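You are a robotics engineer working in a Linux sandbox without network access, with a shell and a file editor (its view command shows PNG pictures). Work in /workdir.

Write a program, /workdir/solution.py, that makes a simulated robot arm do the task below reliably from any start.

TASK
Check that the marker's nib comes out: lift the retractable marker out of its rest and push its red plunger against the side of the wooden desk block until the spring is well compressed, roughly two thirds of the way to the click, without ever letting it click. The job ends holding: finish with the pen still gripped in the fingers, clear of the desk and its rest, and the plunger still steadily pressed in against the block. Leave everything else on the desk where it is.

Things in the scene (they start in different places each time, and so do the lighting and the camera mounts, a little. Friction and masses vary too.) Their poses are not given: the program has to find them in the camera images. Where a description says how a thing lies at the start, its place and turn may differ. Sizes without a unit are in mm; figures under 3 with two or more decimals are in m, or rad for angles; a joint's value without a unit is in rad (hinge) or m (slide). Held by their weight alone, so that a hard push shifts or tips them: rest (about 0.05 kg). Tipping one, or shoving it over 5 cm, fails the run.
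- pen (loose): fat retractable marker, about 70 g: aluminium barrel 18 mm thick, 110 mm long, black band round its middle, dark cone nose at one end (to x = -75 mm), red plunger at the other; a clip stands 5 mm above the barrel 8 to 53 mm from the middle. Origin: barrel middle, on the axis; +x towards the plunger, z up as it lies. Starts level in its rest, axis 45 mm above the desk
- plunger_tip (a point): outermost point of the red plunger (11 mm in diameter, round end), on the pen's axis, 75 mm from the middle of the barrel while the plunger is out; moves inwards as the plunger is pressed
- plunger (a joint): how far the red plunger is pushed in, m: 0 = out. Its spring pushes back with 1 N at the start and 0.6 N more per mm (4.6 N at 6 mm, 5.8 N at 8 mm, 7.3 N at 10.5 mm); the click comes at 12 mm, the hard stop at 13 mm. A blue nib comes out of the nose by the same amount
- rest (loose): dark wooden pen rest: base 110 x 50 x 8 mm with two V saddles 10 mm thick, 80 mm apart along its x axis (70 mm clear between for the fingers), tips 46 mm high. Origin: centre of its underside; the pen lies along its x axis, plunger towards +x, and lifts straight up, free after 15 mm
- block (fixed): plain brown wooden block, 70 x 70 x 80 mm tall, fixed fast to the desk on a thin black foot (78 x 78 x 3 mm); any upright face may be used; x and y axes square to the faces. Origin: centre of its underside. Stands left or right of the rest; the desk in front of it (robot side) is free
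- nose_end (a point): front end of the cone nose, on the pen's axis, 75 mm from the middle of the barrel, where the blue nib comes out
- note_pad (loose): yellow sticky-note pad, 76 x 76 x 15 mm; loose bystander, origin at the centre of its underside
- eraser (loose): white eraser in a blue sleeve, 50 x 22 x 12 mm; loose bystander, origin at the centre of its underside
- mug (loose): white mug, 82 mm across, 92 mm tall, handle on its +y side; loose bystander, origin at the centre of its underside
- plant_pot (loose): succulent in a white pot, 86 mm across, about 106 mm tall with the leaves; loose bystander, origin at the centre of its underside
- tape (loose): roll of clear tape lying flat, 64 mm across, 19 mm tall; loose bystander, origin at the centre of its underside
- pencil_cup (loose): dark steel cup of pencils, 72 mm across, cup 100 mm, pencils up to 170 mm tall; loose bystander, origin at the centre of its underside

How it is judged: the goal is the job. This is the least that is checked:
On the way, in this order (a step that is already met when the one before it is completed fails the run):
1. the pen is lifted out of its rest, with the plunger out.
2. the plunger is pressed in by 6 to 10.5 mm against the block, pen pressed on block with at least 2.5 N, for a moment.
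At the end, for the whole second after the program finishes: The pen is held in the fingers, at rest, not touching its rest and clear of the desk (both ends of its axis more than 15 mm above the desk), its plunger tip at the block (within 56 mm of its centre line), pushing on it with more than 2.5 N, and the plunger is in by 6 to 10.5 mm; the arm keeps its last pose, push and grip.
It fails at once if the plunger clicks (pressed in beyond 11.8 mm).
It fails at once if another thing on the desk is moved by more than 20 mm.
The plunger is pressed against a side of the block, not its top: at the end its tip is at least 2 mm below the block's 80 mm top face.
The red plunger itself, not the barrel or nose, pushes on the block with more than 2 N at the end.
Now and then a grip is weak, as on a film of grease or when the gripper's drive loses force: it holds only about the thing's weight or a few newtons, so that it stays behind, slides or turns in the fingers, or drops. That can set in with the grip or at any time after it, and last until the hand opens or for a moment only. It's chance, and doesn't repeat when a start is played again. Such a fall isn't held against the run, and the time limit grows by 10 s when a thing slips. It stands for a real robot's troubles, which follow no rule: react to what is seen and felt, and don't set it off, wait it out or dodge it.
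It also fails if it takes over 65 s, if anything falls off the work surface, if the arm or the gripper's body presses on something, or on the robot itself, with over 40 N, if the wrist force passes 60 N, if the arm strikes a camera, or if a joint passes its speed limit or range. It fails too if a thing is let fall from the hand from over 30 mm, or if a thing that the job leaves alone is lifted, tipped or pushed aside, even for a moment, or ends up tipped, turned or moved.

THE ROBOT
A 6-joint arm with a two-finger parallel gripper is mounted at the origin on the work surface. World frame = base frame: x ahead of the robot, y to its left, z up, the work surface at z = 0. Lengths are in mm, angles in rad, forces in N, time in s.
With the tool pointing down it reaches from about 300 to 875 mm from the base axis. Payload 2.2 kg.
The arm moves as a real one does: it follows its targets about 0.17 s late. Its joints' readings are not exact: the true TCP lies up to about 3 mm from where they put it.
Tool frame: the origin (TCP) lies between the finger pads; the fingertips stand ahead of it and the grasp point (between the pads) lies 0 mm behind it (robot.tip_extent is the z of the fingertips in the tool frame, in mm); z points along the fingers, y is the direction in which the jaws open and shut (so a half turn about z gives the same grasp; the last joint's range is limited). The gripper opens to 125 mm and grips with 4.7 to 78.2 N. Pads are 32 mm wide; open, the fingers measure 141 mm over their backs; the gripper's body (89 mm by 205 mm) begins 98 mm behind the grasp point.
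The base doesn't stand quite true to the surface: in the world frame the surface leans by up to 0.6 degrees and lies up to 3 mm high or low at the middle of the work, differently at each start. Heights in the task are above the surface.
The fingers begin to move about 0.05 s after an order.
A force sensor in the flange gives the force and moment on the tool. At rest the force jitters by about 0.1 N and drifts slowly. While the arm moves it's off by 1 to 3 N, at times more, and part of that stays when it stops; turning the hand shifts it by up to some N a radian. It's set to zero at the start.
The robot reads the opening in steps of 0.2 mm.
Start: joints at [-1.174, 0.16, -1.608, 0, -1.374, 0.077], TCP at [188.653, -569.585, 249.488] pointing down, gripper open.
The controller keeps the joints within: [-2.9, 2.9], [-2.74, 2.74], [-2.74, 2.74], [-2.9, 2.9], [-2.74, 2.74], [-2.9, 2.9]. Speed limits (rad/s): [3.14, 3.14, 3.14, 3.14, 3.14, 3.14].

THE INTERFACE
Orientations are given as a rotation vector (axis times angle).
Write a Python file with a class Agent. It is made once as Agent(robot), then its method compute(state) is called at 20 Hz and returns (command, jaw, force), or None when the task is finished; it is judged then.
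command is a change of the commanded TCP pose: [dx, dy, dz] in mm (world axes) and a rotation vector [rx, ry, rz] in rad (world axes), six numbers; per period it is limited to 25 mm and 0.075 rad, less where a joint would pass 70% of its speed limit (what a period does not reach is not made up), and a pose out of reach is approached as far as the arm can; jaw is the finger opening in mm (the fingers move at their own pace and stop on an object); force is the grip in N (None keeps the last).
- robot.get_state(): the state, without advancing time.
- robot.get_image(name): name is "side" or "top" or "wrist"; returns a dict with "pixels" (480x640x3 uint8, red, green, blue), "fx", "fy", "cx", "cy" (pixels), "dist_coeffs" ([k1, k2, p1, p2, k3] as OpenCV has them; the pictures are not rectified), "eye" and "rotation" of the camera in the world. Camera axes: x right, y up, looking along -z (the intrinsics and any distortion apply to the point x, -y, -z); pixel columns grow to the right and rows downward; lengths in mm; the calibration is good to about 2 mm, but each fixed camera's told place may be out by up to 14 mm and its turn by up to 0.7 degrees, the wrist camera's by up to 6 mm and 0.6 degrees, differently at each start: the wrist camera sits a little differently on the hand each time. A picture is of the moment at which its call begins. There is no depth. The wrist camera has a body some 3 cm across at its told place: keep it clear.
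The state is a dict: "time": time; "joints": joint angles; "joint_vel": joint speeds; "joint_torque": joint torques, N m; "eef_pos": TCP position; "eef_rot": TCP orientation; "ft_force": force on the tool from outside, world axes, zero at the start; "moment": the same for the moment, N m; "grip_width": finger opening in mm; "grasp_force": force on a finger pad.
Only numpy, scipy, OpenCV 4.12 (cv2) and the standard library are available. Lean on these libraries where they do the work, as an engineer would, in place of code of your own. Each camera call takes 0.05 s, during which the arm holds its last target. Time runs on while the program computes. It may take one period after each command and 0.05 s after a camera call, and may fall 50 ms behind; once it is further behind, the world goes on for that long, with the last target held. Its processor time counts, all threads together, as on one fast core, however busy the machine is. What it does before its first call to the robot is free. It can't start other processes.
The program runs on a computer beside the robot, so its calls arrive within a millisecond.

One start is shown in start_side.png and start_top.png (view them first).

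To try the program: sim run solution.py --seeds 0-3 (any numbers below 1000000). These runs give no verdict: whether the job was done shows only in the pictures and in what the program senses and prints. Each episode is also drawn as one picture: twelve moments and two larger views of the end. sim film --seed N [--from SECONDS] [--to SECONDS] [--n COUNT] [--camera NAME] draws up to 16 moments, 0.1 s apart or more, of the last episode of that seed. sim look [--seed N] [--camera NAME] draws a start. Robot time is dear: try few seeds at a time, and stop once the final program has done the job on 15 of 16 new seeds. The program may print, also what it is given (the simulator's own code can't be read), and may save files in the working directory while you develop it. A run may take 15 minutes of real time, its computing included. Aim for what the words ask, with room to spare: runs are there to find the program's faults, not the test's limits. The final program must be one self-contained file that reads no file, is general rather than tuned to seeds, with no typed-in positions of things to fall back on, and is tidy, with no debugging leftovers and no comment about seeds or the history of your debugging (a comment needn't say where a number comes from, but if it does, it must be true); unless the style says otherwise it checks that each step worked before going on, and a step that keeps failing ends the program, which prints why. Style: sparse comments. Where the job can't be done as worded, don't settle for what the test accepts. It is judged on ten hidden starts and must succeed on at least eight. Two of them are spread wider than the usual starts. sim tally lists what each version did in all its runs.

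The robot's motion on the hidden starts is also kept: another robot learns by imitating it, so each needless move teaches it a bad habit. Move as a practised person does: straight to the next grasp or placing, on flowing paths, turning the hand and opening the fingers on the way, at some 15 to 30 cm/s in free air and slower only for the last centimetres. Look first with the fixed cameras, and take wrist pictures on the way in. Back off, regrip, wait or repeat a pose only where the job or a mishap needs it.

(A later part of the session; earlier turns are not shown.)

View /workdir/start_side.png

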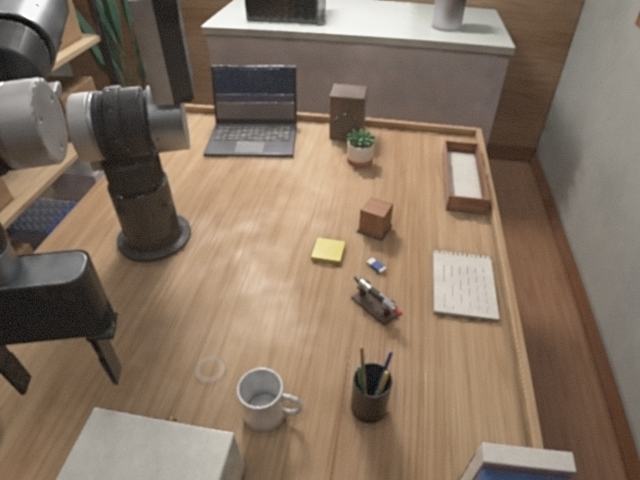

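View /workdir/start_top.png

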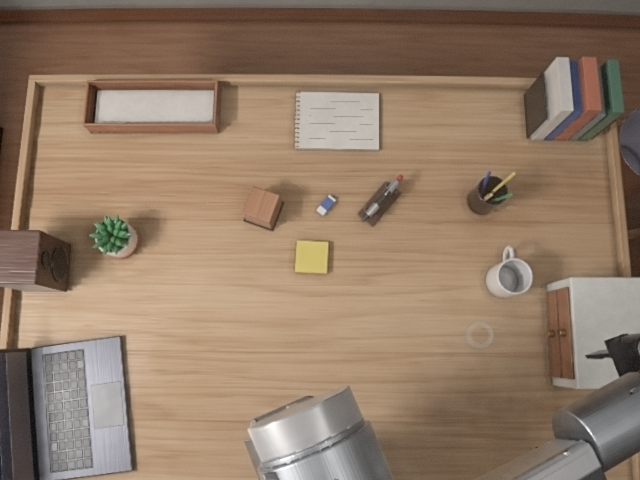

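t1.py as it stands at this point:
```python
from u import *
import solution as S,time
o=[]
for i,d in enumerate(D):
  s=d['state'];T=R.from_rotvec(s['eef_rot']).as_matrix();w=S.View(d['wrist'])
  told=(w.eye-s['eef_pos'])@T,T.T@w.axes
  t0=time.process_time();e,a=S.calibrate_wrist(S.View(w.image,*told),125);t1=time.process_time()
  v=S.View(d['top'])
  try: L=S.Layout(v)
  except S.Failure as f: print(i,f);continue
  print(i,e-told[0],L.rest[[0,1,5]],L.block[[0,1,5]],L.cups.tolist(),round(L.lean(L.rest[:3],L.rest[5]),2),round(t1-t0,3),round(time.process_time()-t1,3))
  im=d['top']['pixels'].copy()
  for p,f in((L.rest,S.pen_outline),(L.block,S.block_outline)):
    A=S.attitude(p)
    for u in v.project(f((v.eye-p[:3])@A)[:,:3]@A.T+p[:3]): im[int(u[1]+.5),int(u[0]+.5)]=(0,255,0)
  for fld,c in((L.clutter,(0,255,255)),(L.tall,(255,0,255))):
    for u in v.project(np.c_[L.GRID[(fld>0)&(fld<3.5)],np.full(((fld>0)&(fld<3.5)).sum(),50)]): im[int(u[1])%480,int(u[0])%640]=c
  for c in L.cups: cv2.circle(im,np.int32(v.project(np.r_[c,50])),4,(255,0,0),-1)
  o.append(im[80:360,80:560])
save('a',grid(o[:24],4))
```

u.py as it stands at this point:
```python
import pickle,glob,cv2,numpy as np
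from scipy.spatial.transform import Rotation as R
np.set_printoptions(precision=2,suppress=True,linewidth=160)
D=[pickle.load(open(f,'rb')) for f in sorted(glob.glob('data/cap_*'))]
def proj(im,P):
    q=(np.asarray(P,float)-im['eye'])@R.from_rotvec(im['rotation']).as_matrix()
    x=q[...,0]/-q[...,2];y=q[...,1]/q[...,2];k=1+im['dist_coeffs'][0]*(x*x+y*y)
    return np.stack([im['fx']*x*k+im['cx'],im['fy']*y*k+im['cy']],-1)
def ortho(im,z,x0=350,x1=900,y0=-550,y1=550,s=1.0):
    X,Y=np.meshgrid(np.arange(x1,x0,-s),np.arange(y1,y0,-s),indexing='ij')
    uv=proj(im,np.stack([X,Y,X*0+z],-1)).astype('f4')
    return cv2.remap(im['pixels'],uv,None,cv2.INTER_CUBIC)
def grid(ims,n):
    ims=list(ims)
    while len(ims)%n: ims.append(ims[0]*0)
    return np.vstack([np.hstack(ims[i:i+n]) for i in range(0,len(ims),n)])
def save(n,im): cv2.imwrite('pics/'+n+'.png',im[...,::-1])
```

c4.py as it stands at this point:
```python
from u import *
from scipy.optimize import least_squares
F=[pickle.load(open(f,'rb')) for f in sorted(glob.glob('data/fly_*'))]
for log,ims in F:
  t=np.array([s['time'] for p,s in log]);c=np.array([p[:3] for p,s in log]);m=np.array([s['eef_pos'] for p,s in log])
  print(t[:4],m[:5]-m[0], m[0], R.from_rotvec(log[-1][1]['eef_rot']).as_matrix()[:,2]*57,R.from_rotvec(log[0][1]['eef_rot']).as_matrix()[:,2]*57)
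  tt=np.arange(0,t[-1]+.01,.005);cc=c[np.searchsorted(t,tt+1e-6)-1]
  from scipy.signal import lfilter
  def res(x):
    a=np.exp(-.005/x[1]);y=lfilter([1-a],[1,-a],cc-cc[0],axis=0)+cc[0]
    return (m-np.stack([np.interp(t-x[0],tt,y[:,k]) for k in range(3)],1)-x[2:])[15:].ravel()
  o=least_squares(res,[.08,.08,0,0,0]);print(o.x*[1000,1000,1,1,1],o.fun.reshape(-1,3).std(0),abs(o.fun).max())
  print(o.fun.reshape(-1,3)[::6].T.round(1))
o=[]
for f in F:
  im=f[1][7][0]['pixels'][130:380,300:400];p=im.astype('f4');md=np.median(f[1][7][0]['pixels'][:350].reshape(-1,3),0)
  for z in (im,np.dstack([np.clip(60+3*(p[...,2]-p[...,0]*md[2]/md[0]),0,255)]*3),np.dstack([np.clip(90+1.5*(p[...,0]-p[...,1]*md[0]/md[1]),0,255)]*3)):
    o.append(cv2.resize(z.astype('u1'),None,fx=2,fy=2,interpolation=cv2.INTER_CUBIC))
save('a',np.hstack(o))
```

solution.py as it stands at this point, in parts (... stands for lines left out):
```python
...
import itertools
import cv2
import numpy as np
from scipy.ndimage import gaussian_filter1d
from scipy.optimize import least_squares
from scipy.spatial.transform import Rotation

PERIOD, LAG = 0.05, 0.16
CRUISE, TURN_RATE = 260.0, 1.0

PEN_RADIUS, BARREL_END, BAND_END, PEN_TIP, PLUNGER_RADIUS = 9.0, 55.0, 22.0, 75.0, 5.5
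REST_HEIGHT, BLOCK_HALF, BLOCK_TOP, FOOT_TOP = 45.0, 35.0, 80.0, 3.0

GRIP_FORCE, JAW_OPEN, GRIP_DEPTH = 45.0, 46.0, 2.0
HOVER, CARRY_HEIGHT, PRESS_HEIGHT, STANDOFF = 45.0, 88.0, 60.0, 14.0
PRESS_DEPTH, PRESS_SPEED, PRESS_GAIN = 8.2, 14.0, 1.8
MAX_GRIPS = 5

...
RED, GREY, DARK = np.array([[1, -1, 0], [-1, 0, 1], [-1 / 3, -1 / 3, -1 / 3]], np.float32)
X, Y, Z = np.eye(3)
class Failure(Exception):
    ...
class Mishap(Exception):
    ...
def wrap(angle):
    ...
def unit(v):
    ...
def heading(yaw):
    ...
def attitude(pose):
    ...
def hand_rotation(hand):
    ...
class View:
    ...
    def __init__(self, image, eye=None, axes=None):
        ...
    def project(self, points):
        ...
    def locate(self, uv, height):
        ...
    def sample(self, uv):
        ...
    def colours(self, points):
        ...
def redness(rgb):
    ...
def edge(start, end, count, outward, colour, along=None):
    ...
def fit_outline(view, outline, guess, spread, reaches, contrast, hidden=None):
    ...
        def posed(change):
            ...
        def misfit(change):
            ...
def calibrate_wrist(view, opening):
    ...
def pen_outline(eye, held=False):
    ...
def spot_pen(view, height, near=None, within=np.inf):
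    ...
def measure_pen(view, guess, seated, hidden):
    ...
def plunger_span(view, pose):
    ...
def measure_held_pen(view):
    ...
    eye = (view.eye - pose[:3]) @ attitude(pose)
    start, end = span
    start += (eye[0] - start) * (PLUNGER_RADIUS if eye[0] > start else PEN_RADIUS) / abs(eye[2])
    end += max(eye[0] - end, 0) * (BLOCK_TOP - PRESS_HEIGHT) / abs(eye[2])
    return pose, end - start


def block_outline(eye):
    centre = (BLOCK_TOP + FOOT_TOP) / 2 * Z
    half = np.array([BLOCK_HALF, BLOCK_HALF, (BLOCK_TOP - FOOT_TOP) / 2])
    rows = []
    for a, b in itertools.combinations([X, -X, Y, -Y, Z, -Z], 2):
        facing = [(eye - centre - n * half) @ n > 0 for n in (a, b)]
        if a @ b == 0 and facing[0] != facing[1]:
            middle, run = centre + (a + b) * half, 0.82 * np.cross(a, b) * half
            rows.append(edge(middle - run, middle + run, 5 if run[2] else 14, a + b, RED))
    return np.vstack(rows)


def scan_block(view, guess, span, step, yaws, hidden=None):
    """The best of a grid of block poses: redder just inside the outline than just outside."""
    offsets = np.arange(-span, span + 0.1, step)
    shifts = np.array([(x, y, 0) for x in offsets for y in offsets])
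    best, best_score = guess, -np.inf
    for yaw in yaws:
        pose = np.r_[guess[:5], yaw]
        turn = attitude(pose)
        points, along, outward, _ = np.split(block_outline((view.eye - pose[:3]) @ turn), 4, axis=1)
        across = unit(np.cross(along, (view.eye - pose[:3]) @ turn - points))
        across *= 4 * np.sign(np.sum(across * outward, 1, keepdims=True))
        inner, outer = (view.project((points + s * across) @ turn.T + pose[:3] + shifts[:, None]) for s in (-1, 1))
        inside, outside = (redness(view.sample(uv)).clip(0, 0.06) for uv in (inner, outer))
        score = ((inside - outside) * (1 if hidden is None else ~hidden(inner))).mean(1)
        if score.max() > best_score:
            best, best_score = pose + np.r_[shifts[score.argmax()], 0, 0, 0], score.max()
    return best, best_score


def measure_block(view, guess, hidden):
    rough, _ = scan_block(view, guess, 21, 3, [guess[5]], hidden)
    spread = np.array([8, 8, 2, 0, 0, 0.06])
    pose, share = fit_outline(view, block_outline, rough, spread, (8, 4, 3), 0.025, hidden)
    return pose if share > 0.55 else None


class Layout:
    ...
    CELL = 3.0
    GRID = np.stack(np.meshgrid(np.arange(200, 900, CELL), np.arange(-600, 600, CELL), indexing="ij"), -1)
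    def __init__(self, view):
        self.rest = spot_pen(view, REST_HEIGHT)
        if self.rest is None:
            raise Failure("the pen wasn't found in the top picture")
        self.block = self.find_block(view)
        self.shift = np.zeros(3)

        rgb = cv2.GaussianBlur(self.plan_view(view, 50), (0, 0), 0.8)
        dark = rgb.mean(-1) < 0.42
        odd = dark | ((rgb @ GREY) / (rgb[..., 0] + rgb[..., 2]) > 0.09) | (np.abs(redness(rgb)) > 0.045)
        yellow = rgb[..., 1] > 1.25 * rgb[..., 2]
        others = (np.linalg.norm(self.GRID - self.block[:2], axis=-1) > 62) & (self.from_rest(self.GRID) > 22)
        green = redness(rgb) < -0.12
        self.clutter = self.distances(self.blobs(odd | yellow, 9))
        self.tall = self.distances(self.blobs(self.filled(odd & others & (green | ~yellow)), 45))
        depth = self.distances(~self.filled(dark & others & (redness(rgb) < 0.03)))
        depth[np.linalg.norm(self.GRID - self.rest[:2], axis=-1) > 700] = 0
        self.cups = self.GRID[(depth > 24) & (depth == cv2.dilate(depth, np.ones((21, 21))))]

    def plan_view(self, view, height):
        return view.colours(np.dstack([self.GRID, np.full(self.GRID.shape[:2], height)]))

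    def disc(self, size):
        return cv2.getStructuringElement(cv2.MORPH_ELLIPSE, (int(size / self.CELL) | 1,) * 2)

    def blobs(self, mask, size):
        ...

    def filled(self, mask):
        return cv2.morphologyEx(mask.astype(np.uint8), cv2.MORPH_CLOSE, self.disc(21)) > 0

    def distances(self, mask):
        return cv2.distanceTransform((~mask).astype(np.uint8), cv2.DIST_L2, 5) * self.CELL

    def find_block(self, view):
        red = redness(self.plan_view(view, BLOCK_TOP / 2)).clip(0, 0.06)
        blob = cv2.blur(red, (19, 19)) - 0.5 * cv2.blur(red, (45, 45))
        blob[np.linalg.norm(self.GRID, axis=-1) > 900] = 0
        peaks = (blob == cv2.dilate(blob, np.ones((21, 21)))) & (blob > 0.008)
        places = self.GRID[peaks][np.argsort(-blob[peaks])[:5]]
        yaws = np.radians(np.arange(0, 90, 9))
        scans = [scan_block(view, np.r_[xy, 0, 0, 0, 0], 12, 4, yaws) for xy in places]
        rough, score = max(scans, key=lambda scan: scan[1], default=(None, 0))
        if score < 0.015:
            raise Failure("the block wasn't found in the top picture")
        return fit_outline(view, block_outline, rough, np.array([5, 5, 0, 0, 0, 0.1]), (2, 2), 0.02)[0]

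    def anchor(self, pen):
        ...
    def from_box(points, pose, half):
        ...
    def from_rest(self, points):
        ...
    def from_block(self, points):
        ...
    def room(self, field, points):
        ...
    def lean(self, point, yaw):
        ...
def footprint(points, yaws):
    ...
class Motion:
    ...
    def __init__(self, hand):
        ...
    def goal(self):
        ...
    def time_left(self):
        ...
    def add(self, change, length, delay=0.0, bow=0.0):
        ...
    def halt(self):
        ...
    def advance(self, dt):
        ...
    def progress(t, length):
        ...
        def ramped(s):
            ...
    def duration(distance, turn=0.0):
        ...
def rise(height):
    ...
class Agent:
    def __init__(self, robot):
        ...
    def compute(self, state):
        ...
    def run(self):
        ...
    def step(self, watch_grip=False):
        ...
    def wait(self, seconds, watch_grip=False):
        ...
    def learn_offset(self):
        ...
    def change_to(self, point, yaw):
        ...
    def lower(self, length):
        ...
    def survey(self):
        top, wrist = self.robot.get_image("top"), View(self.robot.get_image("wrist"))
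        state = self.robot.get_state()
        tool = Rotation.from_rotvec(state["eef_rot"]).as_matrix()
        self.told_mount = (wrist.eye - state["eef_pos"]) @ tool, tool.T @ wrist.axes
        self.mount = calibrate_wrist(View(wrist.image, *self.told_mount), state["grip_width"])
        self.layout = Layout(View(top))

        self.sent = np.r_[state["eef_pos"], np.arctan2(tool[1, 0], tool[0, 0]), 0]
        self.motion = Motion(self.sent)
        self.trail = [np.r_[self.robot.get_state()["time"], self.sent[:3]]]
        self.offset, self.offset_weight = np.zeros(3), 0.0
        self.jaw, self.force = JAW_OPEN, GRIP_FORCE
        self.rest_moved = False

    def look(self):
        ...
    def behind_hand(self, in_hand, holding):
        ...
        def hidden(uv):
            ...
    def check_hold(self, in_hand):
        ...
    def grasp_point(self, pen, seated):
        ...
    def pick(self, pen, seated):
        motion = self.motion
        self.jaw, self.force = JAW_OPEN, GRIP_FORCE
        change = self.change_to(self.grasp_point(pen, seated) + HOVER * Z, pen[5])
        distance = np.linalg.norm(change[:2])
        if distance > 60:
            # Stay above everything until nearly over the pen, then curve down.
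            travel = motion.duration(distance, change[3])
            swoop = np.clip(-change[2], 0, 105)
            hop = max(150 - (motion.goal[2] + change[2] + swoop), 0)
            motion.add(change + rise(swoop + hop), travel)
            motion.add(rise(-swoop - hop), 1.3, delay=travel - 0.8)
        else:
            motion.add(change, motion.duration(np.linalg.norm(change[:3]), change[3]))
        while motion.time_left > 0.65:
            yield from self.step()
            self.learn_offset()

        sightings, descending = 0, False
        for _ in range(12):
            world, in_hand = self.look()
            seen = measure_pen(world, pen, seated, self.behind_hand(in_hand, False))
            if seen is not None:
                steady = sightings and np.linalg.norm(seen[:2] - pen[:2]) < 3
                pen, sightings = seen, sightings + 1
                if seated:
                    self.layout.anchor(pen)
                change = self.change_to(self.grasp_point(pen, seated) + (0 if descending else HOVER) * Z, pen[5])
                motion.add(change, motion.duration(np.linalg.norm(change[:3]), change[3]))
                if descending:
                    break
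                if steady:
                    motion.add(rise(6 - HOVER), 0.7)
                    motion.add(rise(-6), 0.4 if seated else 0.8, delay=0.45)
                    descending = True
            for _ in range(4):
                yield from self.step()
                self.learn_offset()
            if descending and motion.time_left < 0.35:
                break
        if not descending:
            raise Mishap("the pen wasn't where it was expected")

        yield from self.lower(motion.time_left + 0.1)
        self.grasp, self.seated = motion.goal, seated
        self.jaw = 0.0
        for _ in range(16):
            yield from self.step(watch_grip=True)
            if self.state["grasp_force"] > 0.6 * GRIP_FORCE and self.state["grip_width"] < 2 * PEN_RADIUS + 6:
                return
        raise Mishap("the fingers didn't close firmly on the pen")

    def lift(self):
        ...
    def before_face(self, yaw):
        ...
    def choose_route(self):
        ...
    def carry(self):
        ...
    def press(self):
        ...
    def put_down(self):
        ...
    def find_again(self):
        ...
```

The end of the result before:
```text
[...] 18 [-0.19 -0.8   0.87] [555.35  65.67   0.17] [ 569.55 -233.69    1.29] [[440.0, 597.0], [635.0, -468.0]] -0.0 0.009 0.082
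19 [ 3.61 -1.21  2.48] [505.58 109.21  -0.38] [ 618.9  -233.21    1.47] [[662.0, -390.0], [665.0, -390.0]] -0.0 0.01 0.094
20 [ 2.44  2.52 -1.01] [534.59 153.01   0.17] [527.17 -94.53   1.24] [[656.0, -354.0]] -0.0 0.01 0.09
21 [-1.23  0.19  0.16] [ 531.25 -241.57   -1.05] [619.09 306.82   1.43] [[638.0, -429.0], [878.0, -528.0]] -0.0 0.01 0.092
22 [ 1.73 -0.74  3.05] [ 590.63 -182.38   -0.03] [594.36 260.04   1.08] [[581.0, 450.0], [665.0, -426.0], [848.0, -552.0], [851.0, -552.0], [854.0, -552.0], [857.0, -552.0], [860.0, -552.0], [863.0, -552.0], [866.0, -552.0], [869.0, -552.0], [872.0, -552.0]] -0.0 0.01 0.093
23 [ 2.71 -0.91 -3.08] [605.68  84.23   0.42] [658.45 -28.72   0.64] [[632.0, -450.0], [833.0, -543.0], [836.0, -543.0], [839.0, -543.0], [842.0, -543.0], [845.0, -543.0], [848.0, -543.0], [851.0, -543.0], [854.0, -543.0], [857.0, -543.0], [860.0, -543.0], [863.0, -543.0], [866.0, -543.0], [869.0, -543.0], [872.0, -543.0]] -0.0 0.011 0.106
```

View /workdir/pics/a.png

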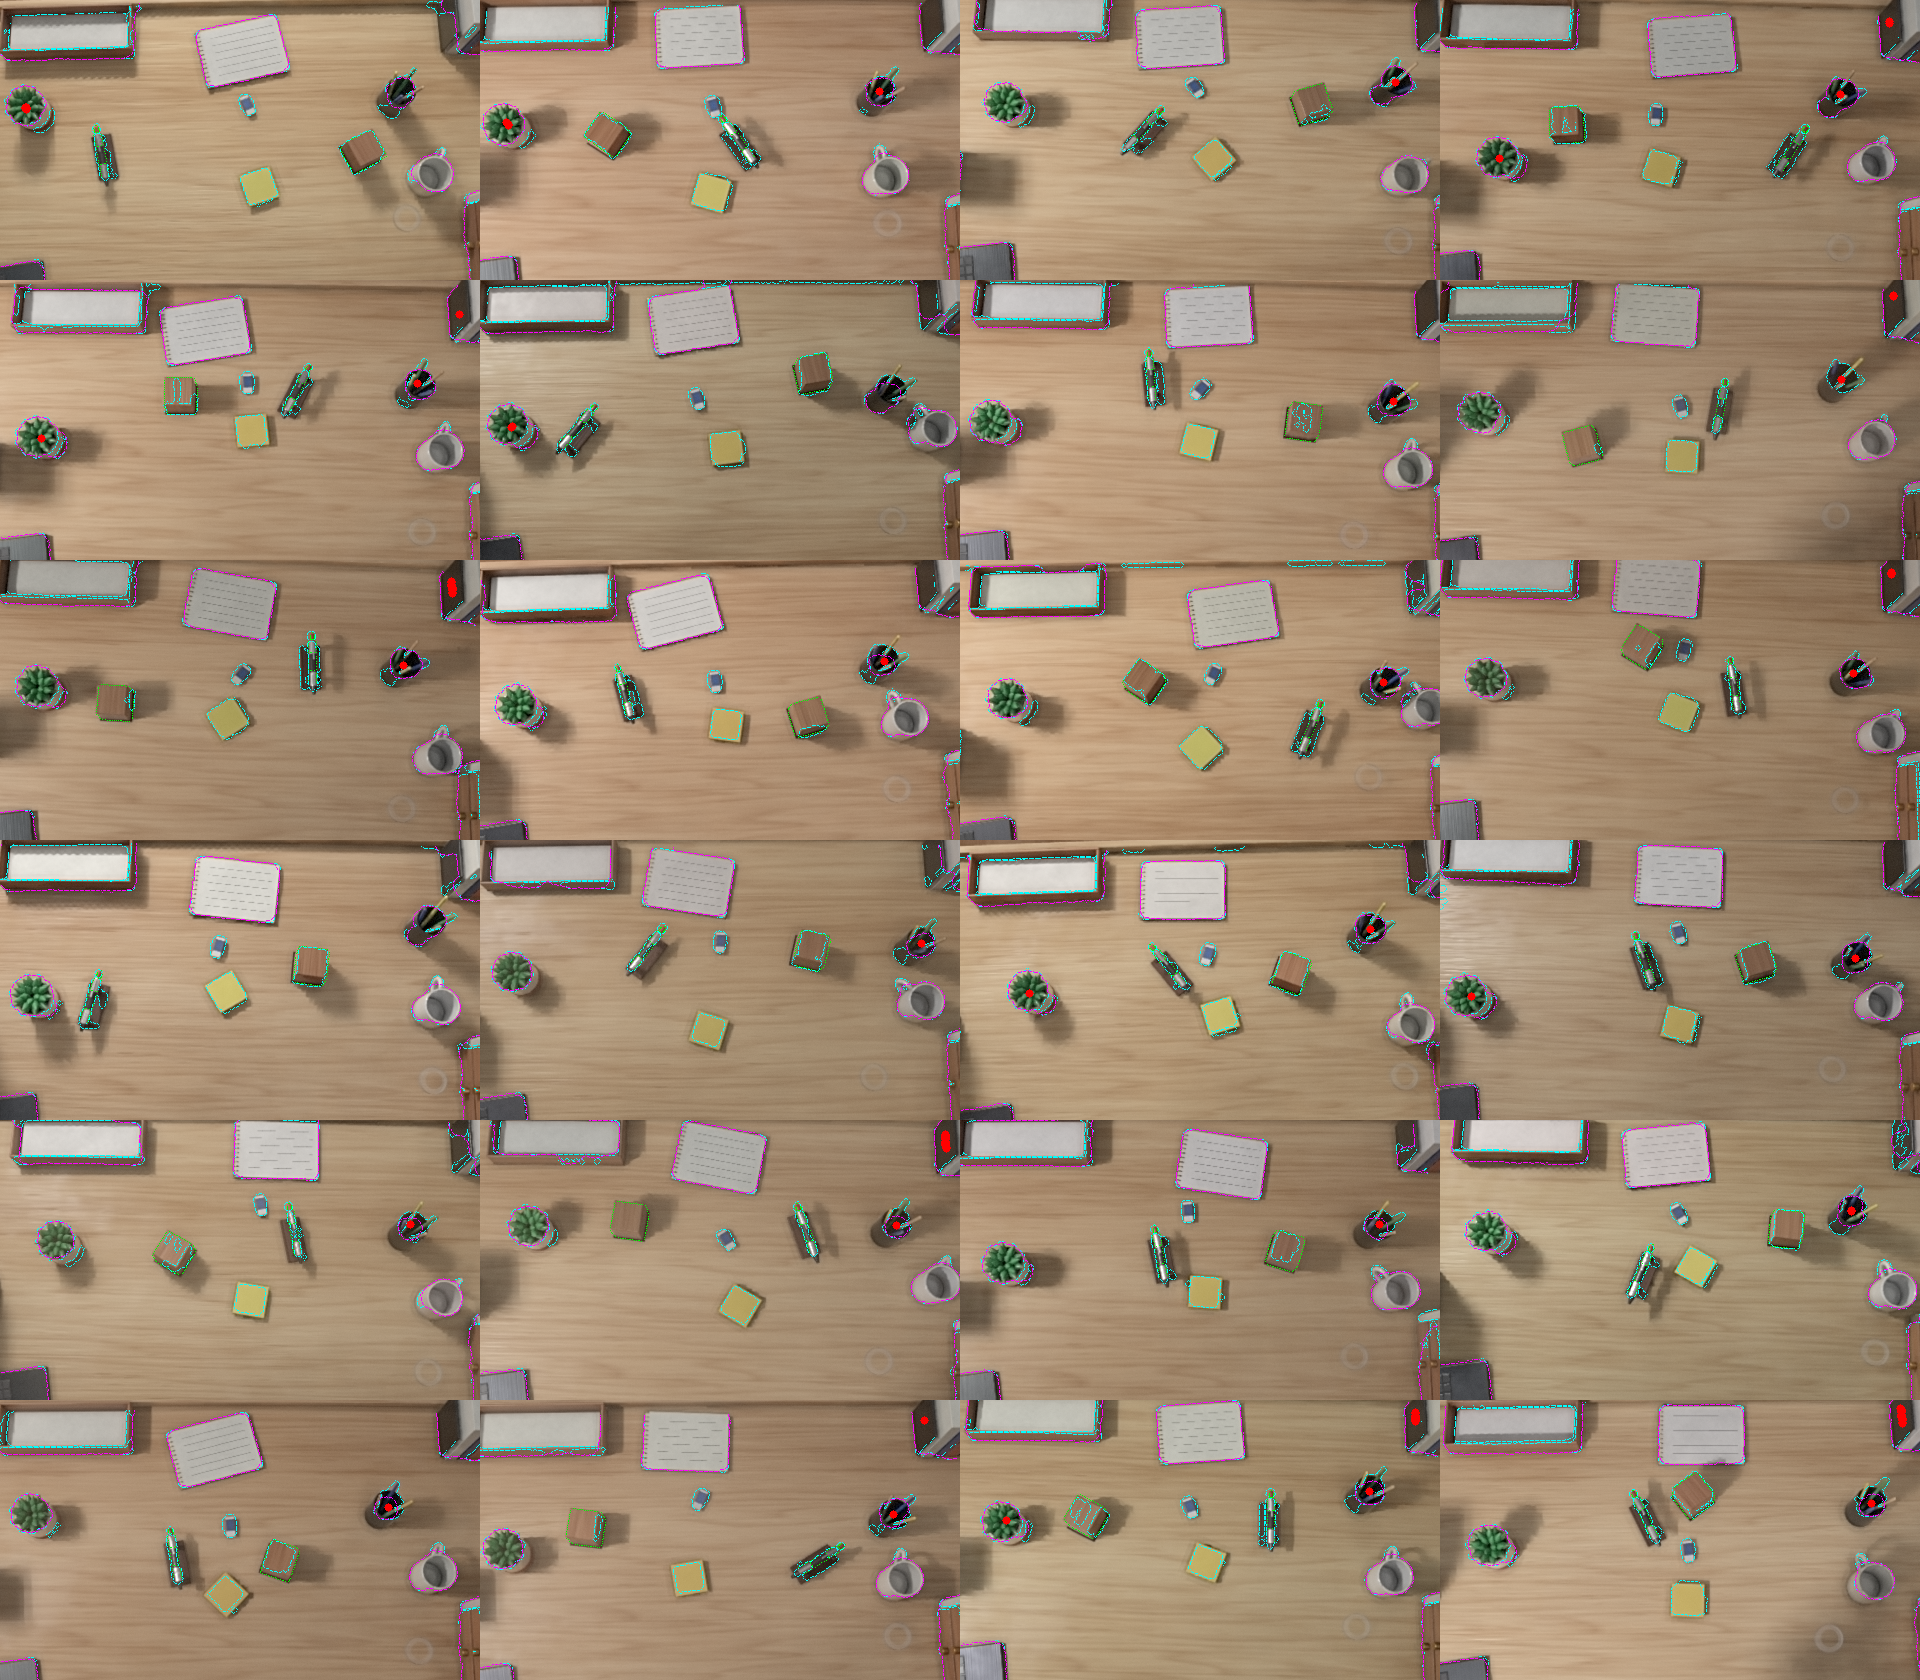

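```bash
cd /workdir; python3 - <<'E'
s=open('solution.py').read()
a=s.index("        rgb = cv2.GaussianBlur(self.plan_view(view, 50)");b=s.index("    def plan_view")
s=s[:a]+'''        rgb = cv2.GaussianBlur(self.plan_view(view, 60), (0, 0), 0.8)
        others = (self.from_block(self.GRID) > 25) & (self.from_rest(self.GRID) > 22)
        broad = cv2.blur(np.where(others[..., None], rgb, 1), (19, 19))
        shade = broad.mean(-1)
        self.cups = self.GRID[(shade < 0.45) & (shade == cv2.erode(shade, np.ones((31, 31)))) & (redness(broad) > -0.12)]

        plain = (rgb.mean(-1) < 0.45) | ((rgb @ GREY) / (rgb[..., 0] + rgb[..., 2]) > 0.09)
        yellow = rgb[..., 1] > 1.25 * rgb[..., 2]
        self.clutter = self.distances(plain | yellow, 9)
        self.tall = self.distances(plain & others, 45)

'''+s[b:]
a=s.index("    def disc(");b=s.index("    def find_block")
s=s[:a]+'''    def distances(self, mask, size):
        """Distance to the nearest patch of the mask that is at least so wide."""
        mask = mask.astype(np.uint8)
        for operation, width in ((cv2.MORPH_CLOSE, size / 2), (cv2.MORPH_OPEN, size)):
            disc = cv2.getStructuringElement(cv2.MORPH_ELLIPSE, (int(width / self.CELL) | 1,) * 2)
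            mask = cv2.morphologyEx(mask, operation, disc)
        return cv2.distanceTransform(1 - mask, cv2.DIST_L2, 5) * self.CELL

'''+s[b:]
s=s.replace("        self.rest_moved = False\n","").replace("self.grasp, self.seated = motion.goal, seated","self.grasp = motion.goal")
open('solution.py','w').write(s)
E
OMP_NUM_THREADS=1 python3 t1.py | cut -c1-12,60-
cat > t2.py <<'E'
from u import *
import solution as S,time
F=[pickle.load(open(f,'rb')) for f in sorted(glob.glob('data/fly_*'))]
class Rb:
  def __init__(s,ims): s.ims=ims;s.i=0
  def get_image(s,n): return s.ims[1 if n=='top' else s.i][0]
  def get_state(s): return s.ims[s.i][1]
of=S.fit_outline
def f(*a,**k):
  r=of(*a,**k);print('    share %.2f'%r[1],r[0]-a[2],end='');return r
S.fit_outline=f
o=[]
for log,ims in F:
  r=Rb(ims);A=S.Agent(r);A.survey();print('\n',A.layout.rest,A.layout.block)
  for i in range(2,len(ims)):
    r.i=i;A.state=ims[i][1];t=time.process_time();w,h=A.look()
    if i<8: p=S.measure_pen(w,A.layout.rest,True,A.behind_hand(h,False));fn=S.pen_outline
    else: p=S.measure_block(w,A.layout.block,A.behind_hand(h,True));fn=S.block_outline
    print(i,p,round(time.process_time()-t,3))
    if p is not None and i<8: A.layout.anchor(p)
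    if p is not None and i in(7,10,12):
      im=cv2.resize(w.pixels,None,fx=2,fy=2);T=S.attitude(p)
      for u in w.project(fn((w.eye-p[:3])@T)[:,:3]@T.T+p[:3]): cv2.circle(im,np.int32(u*2+1),1,(0,255,0),-1)
      y=260 if i==7 else 0;o.append(im[y:y+500,440:1060])
save('b',grid(o,3))
E
OMP_NUM_THREADS=1 python3 t2.py
```

View /workdir/pics/b.png

```text
0 [ 2.68  3.63    0.45] [[200.0, 588.0], [656.0, -372.0], [779.0, -600.0], [866.0, -501.0], [866.0, 597.0]] 0.0 0.013 0.095
1 [ 3.7  -2.   0.98] [[440.0, 597.0], [671.0, -393.0], [848.0, -531.0]] -0.0 0.01 0.089
2 [ 0.01 -0.89    0.31] [[443.0, 597.0], [686.0, -459.0], [899.0, -546.0]] 0.0 0.01 0.086
3 [ 4.82 -0..95   0.09] [[470.0, 597.0], [686.0, -402.0], [899.0, -531.0]] -0.0 0.011 0.094
4 [-1.05 -0..57   0.  ] [[440.0, 597.0], [638.0, -417.0], [839.0, -528.0]] -0.0 0.013 0.091
5 [-3.6  -1.49    0.17] [[248.0, 504.0], [422.0, 597.0], [605.0, -411.0], [764.0, -600.0], [899.0, -525.0]] 0.0 0.011 0.097
6 [0.27 2.1    1.45] [[452.0, 597.0], [614.0, -438.0], [851.0, -531.0]] 0.0 0.011 0.09
7 [ 0.38 -2..65   0.29] [[455.0, 597.0], [665.0, -399.0], [851.0, -537.0]] -0.0 0.011 0.094
8 [1.71 2.06  -0.04] [[203.0, 597.0], [428.0, 597.0], [653.0, -417.0], [845.0, -543.0]] -0.0 0.012 0.09
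9 [ 1.01 -2.27    0.22] [[434.0, 597.0], [656.0, -399.0], [791.0, -600.0], [851.0, -525.0]] 0.0 0.011 0.089
10 [ 4.79 -12.56   0.97] [[404.0, 597.0], [581.0, -429.0], [863.0, -528.0]] -0.0 0.01 0.093
11 [ 3.75  21.48   1.04] [[605.0, -426.0], [836.0, -525.0]] -0.0 0.012 0.093
12 [-1.39 -0.68    1.44] [[245.0, 597.0], [695.0, -459.0], [776.0, -600.0], [899.0, -516.0]] 0.0 0.011 0.092
13 [ 0.84 -3.03    1.29] [[644.0, -474.0], [899.0, -525.0]] -0.0 0.012 0.09
14 [3.2  0.7    1.19] [[233.0, 597.0], [236.0, 492.0], [410.0, 597.0], [674.0, -417.0], [899.0, -540.0]] -0.0 0.012 0.099
15 [ 3.29 -2.03    0.33] [[599.0, -417.0], [785.0, -600.0], [842.0, -516.0], [899.0, 597.0]] -0.0 0.01 0.094
16 [-1.02  45.3    1.06] [[626.0, -390.0], [785.0, -600.0], [899.0, -516.0]] -0.0 0.012 0.086
17 [-2.89  00.24   1.44] [[620.0, -384.0], [827.0, -516.0]] -0.0 0.01 0.088
18 [-0.19 -0.69    1.29] [[422.0, 597.0], [629.0, -462.0], [848.0, -549.0]] -0.0 0.009 0.087
19 [ 3.61 -1.21    1.47] [[425.0, 597.0], [659.0, -387.0], [779.0, -600.0]] 0.0 0.011 0.101
20 [ 2.44  23   1.24] [[656.0, -354.0], [854.0, -507.0]] -0.0 0.012 0.093
21 [-1.23  06.82   1.43] [[635.0, -426.0], [863.0, -522.0]] -0.0 0.01 0.093
22 [ 1.73 -00.04   1.08] [[455.0, 597.0], [662.0, -423.0], [842.0, -546.0]] -0.0 0.01 0.087
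23 [ 2.71 -02   0.64] [[467.0, 597.0], [629.0, -444.0], [845.0, -540.0]] -0.0 0.01 0.097
    share 1.00 [-0.22 -2.13 -0.44  0.   -0.   -0.01]    share 0.82 [ 1.34 -3.9   0.    0.    0.    0.04]
 [655.27 133.1   45.     0.     0.     0.1 ] [ 561.34 -229.9     0.      0.      0.      1.45]
    share 0.77 [ 0.76 -0.91  1.61  0.    0.    0.  ]2 [651.12 127.88  46.61   0.     0.     0.14] 0.013
    share 0.72 [-0.34 -3.36 -1.22  0.    0.    0.06]3 [651.35 126.54  45.38   0.     0.     0.16] 0.014
    share 0.80 [-0.31 -2.25  2.04  0.    0.    0.03]4 [651.33 128.65  47.42   0.     0.     0.14] 0.015
    share 0.75 [-1.81 -2.42  0.2   0.    0.    0.03]5 [651.5  128.75  47.62   0.     0.     0.14] 0.013
    share 0.78 [-2.72 -0.75  0.12  0.    0.   -0.  ]6 [651.61 128.97  47.74   0.     0.     0.14] 0.013
    share 0.77 [-3.84 -1.37 -0.01  0.    0.   -0.  ]7 [651.63 128.9   47.73   0.     0.     0.14] 0.013
    share 0.00 [0. 0. 0. 0. 0. 0.]8 None 0.005
    share 0.90 [-2.59  0.    0.02  0.    0.   -0.01]9 [ 558.11 -231.1     2.74    0.      0.      1.44] 0.012
    share 0.64 [-2.32 -1.98 -0.38  0.    0.    0.01]10 [ 558.39 -227.08    2.35    0.      0.      1.46] 0.014
    share 0.78 [-2.9   0.79 -8.75  0.    0.    0.  ]11 [ 554.8  -230.31   -6.02    0.      0.      1.45] 0.013
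    share 0.78 [ 0.15  0.82 -9.46  0.    0.    0.  ]12 [ 554.85 -230.28   -6.73    0.      0.      1.45] 0.013
    share 0.55 [-0.62 -1.23 -9.9   0.    0.    0.01]13 None 0.013
    share 1.00 [-3.7   2.23 -0.56  0.01 -0.   -0.01]    share 0.95 [-0.47  2.38  0.    0.    0.    0.04]
 [559.92 -58.6   45.     0.     0.     0.59] [581.53 250.38   0.     0.     0.     0.98]
    share 0.91 [ 1.27 -0.09  2.92  0.    0.    0.02]2 [547.29 -61.71  47.92   0.     0.     0.61] 0.012
    share 0.86 [ 0.84 -1.   -0.11  0.    0.    0.02]3 [547.4  -61.72  47.8    0.     0.     0.61] 0.012
    share 0.86 [ 1.53 -0.82  0.3   0.    0.    0.02]4 [547.66 -61.62  48.1    0.     0.     0.61] 0.011
    share 0.84 [ 1.36  1.31 -0.09  0.    0.   -0.02]5 [547.76 -61.58  48.01   0.     0.     0.61] 0.011
    share 0.84 [ 0.84  0.7  -0.2   0.    0.   -0.02]6 [547.88 -61.58  47.82   0.     0.     0.61] 0.011
    share 0.84 [ 0.15  1.11 -0.1   0.    0.   -0.02]7 [547.88 -61.6   47.72   0.     0.     0.61] 0.01
    share 0.81 [-0.87  5.7  -3.31  0.    0.   -0.02]8 [565.62 253.08  -0.59   0.     0.     0.96] 0.013
    share 0.80 [ 0.04  7.79 -9.4   0.    0.    0.01]9 [566.52 255.17  -6.68   0.     0.     0.99] 0.01
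    share 0.96 [ 2.29  1.78 -6.85  0.    0.    0.03]10 [568.78 252.16  -4.13   0.     0.     1.01] 0.011
    share 0.87 [ 2.94  0.14 -6.61  0.    0.    0.02]11 [575.42 247.52  -3.89   0.     0.     1.  ] 0.011
    share 0.80 [-2.02  2.62 -6.04  0.    0.    0.02]12 [570.47 250.    -3.32   0.     0.     0.99] 0.013
    share 0.83 [ 1.28 -1.43 -4.99  0.    0.    0.02]13 [570.76 248.95  -2.27   0.     0.     1.  ] 0.013
    share 1.00 [ 1.11 -4.81 -2.11  0.   -0.01  0.  ]    share 1.00 [ 3.41 -0.7   0.    0.    0.   -0.05]
 [ 612.25 -110.09   45.      0.      0.      0.17] [559.41 175.3    0.     0.     0.     1.05]
    share 0.91 [ 1.01 -0.17 -2.6   0.    0.   -0.01]2 [ 610.91 -121.65   42.4     0.      0.      0.2 ] 0.013
    share 0.91 [-0.16 -0.23 -1.43  0.    0.   -0.01]3 [ 610.3  -121.59   40.97    0.      0.      0.2 ] 0.012
    share 0.92 [-0.02  0.8  -0.42  0.    0.   -0.01]4 [ 610.54 -121.47   40.56    0.      0.      0.2 ] 0.012
    share 0.92 [ 0.28 -0.09  0.21  0.    0.   -0.01]5 [ 610.76 -121.34   40.77    0.      0.      0.2 ] 0.011
    share 0.88 [ 0.9  -0.49  0.56  0.    0.   -0.01]6 [ 610.92 -121.22   41.33    0.      0.      0.2 ] 0.011
    share 0.86 [ 0.83  0.11  0.5   0.    0.   -0.01]7 [ 611.09 -121.29   41.83    0.      0.      0.2 ] 0.011
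    share 0.68 [-0.61  2.13 -1.86  0.    0.    0.01]8 [557.64 169.22  -5.03   0.     0.     1.06] 0.011
    share 0.65 [-0.44  2.51 -3.14  0.    0.    0.01]9 [560.81 169.6   -6.32   0.     0.     1.06] 0.011
    share 0.21 [ 3.68  2.42 -3.03  0.    0.    0.01]10 None 0.012
    share 0.65 [ 7.63 -0.63 -4.56  0.    0.    0.  ]11 [565.88 169.47  -7.73   0.     0.     1.06] 0.012
    share 0.58 [ 4.91  1.47 -4.88  0.    0.    0.01]12 [566.16 168.57  -8.05   0.     0.     1.06] 0.014
    share 0.61 [ 6.04  0.66 -5.66  0.    0.   -0.  ]13 [564.29 167.75  -8.83   0.     0.     1.05] 0.014
```

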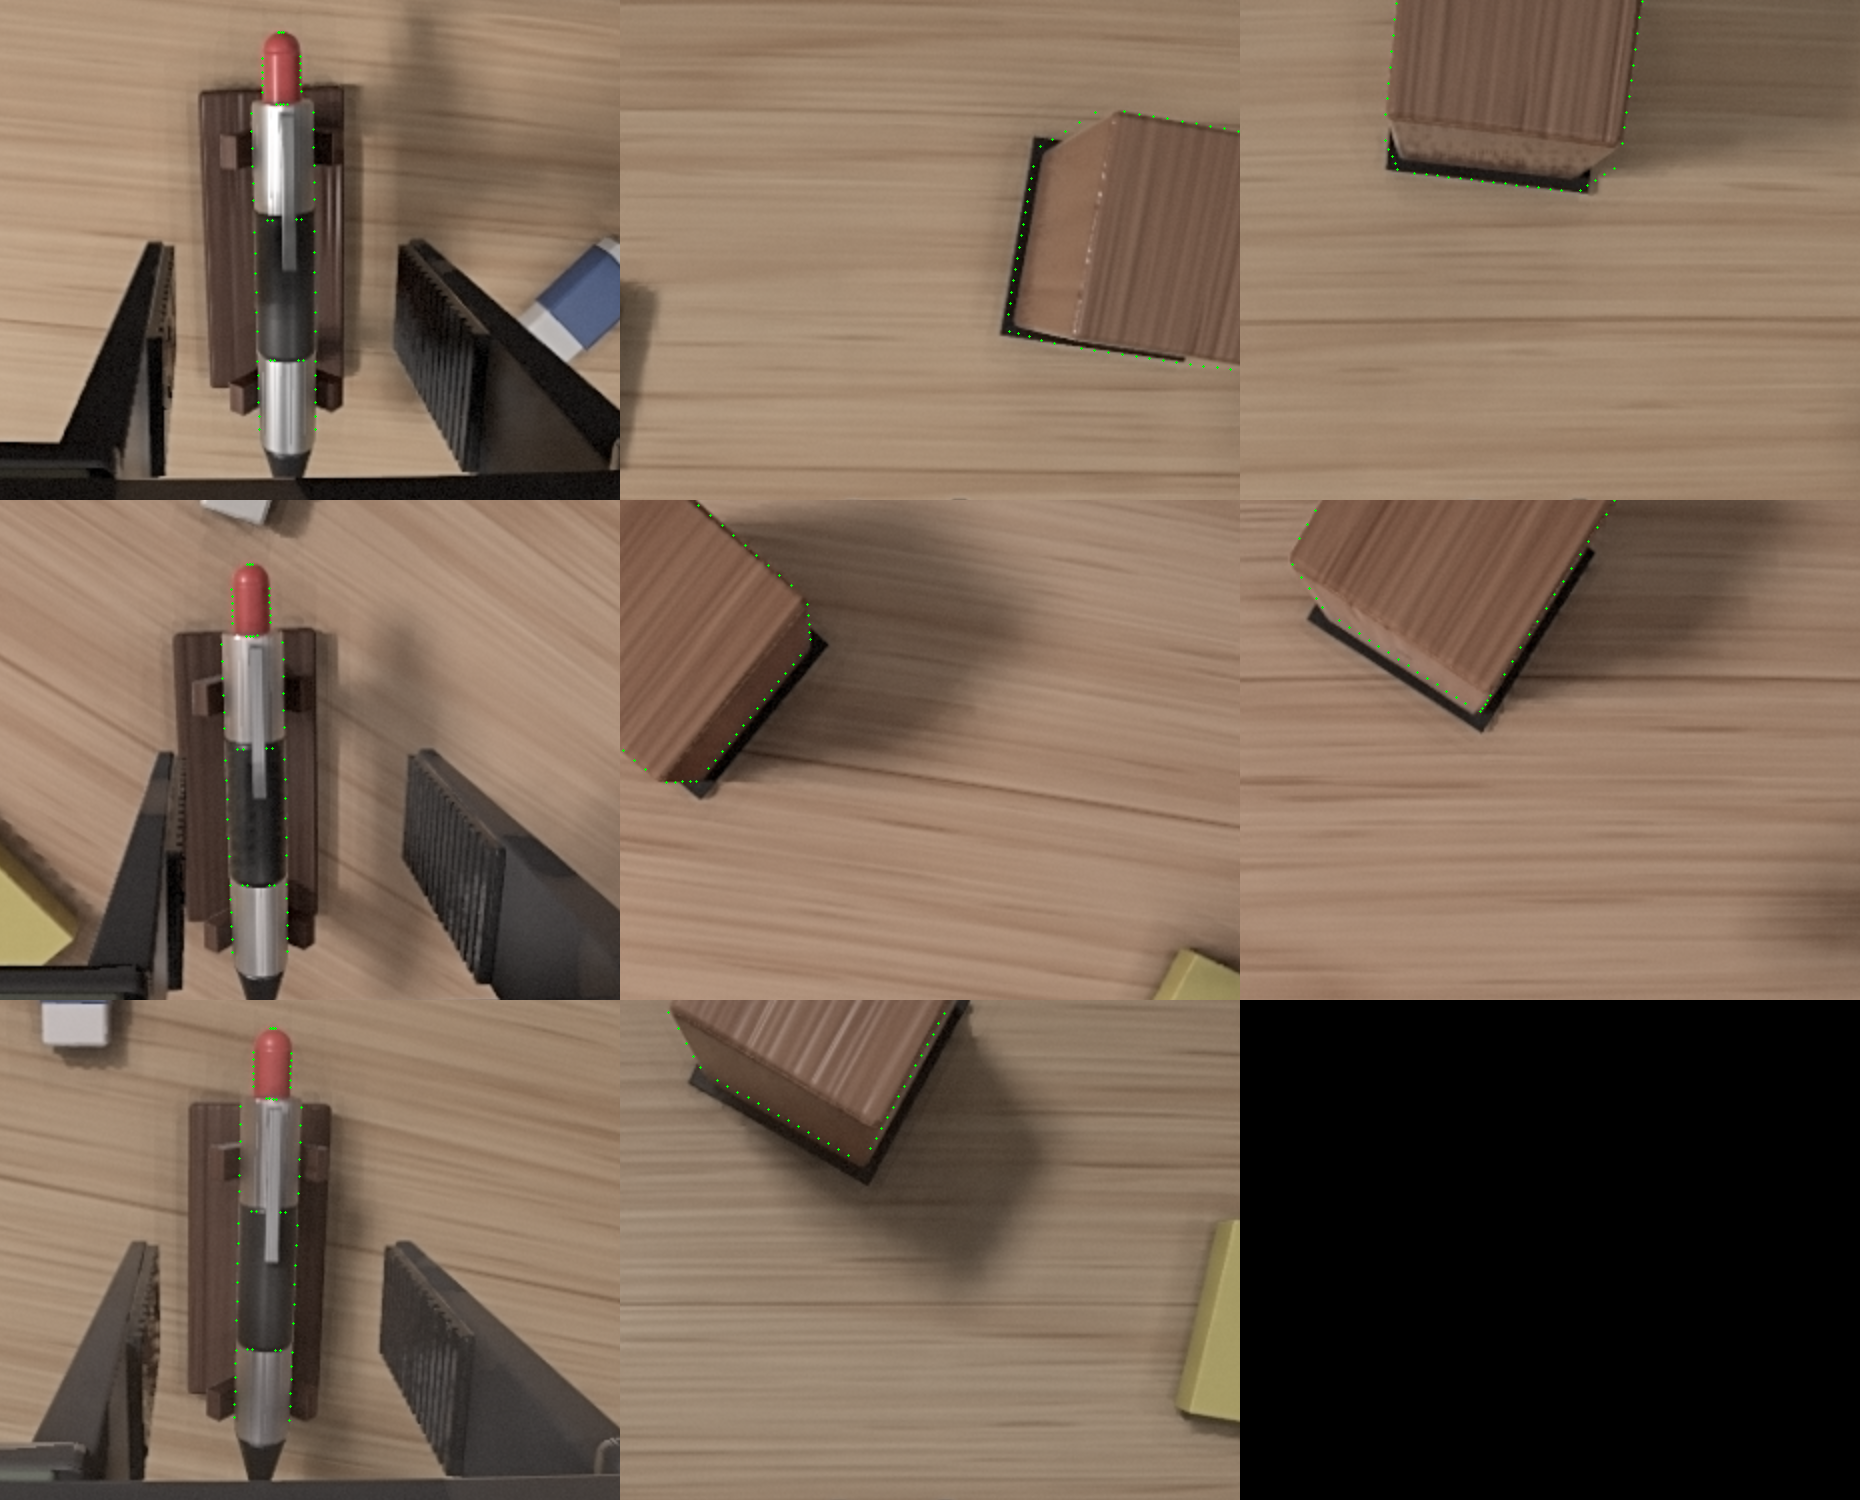

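```bash
cd /workdir; python3 - <<'E'
s=open('solution.py').read()
s=s.replace("def block_outline(eye):\n",'''def block_outline(eye):
    """The black foot below the faces that show, and the top edges of those that don't."""
    rows = []
    for normal in (X, Y, -X, -Y):
        run = 30 * np.cross(Z, normal)
        if eye @ normal > BLOCK_HALF:
            lines = [(BLOCK_HALF, FOOT_TOP, -DARK), (FOOT_HALF, FOOT_TOP / 2, DARK)]
        else:
            lines = [(BLOCK_HALF, BLOCK_TOP - 0.5, RED)]
        rows += [edge(d * normal + z * Z - run, d * normal + z * Z + run, 14, normal, c) for d, z, c in lines]
    return np.vstack(rows)


def block_silhouette(eye):
''')
s=s.replace("np.split(block_outline((view","np.split(block_silhouette((view")
s=s.replace("REST_HEIGHT, BLOCK_HALF, BLOCK_TOP, FOOT_TOP = 45.0, 35.0, 80.0, 3.0","REST_HEIGHT, BLOCK_HALF, BLOCK_TOP, FOOT_HALF, FOOT_TOP = 45.0, 35.0, 80.0, 39.0, 3.0")
s=s.replace("spread, (8, 4, 3), 0.025, hidden)","spread, (14, 6, 3), 0.025, hidden)")
open('solution.py','w').write(s)
E
cat >> t2.py <<'E'
from scipy.ndimage import gaussian_filter1d as g
for log,ims in F:
  r=Rb(ims);A=S.Agent(r);A.survey()
  for i in (4,6):
    r.i=i;A.state=ims[i][1];w,h=A.look();p=S.measure_pen(w,A.layout.rest,True,A.behind_hand(h,False))
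    T=S.attitude(p);e=(w.eye-p[:3])@T;up=S.unit(e*[0,1,1]);side=np.cross(S.X,up);x=np.arange(-80,80,.1)
    v=sum(w.colours((x[:,None]*S.X+8.2*up+k*4*side)@T.T+p[:3]).mean(-1) for k in(-1,1));d=abs(g(v,5,order=1))
    print([round(x[abs(x-c)<5][d[abs(x-c)<5].argmax()],1) for c in(-55,-22,22,55)],S.plunger_span(w,p))
E
OMP_NUM_THREADS=1 python3 t2.py | grep -v "\][2-7] "
```

```text
    share 1.00 [-0.22 -2.13 -0.44  0.   -0.   -0.01]    share 1.00 [ 4.03 -5.71  0.    0.    0.    0.04]
 [655.27 133.1   45.     0.     0.     0.1 ] [ 564.03 -231.71    0.      0.      0.      1.46]
    share 0.00 [0. 0. 0. 0. 0. 0.]8 None 0.005
    share 1.00 [-5.82 -2.06  0.79  0.    0.   -0.01]9 [ 560.58 -228.97    3.51    0.      0.      1.45] 0.013
    share 0.93 [-1.25 -1.26 -5.93  0.    0.    0.01]10 [ 559.14 -231.18   -3.2     0.      0.      1.47] 0.012
    share 1.00 [ 1.71 -3.85 -8.2   0.    0.    0.  ]11 [ 559.1  -230.77   -5.47    0.      0.      1.46] 0.014
    share 1.00 [ 1.73 -0.77 -8.59  0.    0.   -0.  ]12 [ 559.13 -230.69   -5.86    0.      0.      1.46] 0.012
    share 1.00 [-4.42  1.98 -9.26  0.    0.   -0.  ]13 [ 558.97 -230.93   -6.54    0.      0.      1.45] 0.012
    share 1.00 [-3.7   2.23 -0.56  0.01 -0.   -0.01]    share 0.96 [-1.88  6.15  0.    0.    0.    0.05]
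 [559.92 -58.6   45.     0.     0.     0.59] [580.12 254.15   0.     0.     0.     1.  ]
    share 1.00 [-1.99 -2.26  2.52  0.    0.    0.  ]8 [566.09 248.89   5.23   0.     0.     1.  ] 0.013
    share 1.00 [-1.38  0.67 -4.58  0.    0.    0.  ]9 [566.7  251.81  -1.86   0.     0.     1.  ] 0.012
    share 1.00 [ 2.92 -0.55 -3.37  0.    0.    0.  ]10 [568.   250.6   -0.65   0.     0.     1.  ] 0.012
    share 1.00 [-5.97  5.44 -2.56  0.    0.    0.  ]11 [568.11 250.59   0.15   0.     0.     1.  ] 0.013
    share 0.98 [-5.16  3.11 -5.89  0.    0.    0.  ]12 [568.92 251.25  -3.18   0.     0.     1.  ] 0.013
    share 0.98 [-3.2  -0.76 -1.59  0.    0.    0.01]13 [567.88 250.38   1.13   0.     0.     1.01] 0.012
    share 1.00 [ 1.11 -4.81 -2.11  0.   -0.01  0.  ]    share 1.00 [ 6.7   0.47  0.    0.    0.   -0.05]
 [ 612.25 -110.09   45.      0.      0.      0.17] [562.7  176.47   0.     0.     0.     1.05]
    share 1.00 [1.15 0.17 1.74 0.   0.   0.02]8 [559.7  168.44  -1.43   0.     0.     1.06] 0.011
    share 0.83 [-0.12  4.45 -5.61  0.    0.    0.02]9 [558.43 172.71  -8.78   0.     0.     1.06] 0.013
    share 0.61 [ 3.58  1.03 -2.29  0.    0.    0.02]10 [562.13 169.29  -5.46   0.     0.     1.06] 0.012
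    share 0.98 [ 3.88  3.29 -1.77  0.    0.    0.02]11 [562.43 168.56  -4.95   0.     0.     1.06] 0.013
    share 0.98 [ 1.15 -0.22  1.37  0.    0.    0.02]12 [562.7  168.04  -1.8    0.     0.     1.06] 0.011
    share 1.00 [ 1.82  0.03 -4.6   0.    0.    0.01]13 [563.37 168.3   -7.78   0.     0.     1.06] 0.012
    share 1.00 [-0.22 -2.13 -0.44  0.   -0.   -0.01]    share 1.00 [ 4.03 -5.71  0.    0.    0.    0.04]    share 0.78 [-0.6   0.06  2.35  0.    0.   -0.  ][np.float64(-53.8), np.float64(-22.4), np.float64(23.2), np.float64(55.4)] (np.float64(54.69999999999986), np.float64(74.89999999999978))
    share 0.78 [-2.63 -0.52  2.63  0.    0.   -0.  ][np.float64(-53.5), np.float64(-22.3), np.float64(23.6), np.float64(55.4)] (np.float64(54.49999999999986), np.float64(74.89999999999978))
    share 1.00 [-3.7   2.23 -0.56  0.01 -0.   -0.01]    share 0.96 [-1.88  6.15  0.    0.    0.    0.05]    share 0.86 [ 1.62 -0.63  2.7   0.    0.    0.02][np.float64(-55.0), np.float64(-22.4), np.float64(23.4), np.float64(55.7)] (np.float64(54.59999999999986), np.float64(74.49999999999979))
    share 0.84 [ 1.02  1.01  2.78  0.    0.   -0.02][np.float64(-53.5), np.float64(-22.3), np.float64(23.9), np.float64(55.6)] (np.float64(54.399999999999864), np.float64(74.79999999999978))
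    share 1.00 [ 1.11 -4.81 -2.11  0.   -0.01  0.  ]    share 1.00 [ 6.7   0.47  0.    0.    0.   -0.05]    share 0.91 [-0.1   0.48 -4.37  0.    0.   -0.01][np.float64(-54.3), np.float64(-22.3), np.float64(23.1), np.float64(55.4)] (np.float64(54.69999999999986), np.float64(74.49999999999979))
    share 0.84 [ 0.77 -0.86 -3.51  0.    0.   -0.01][np.float64(-54.2), np.float64(-22.3), np.float64(23.2), np.float64(55.3)] (np.float64(54.59999999999986), np.float64(74.5999999999998))
```

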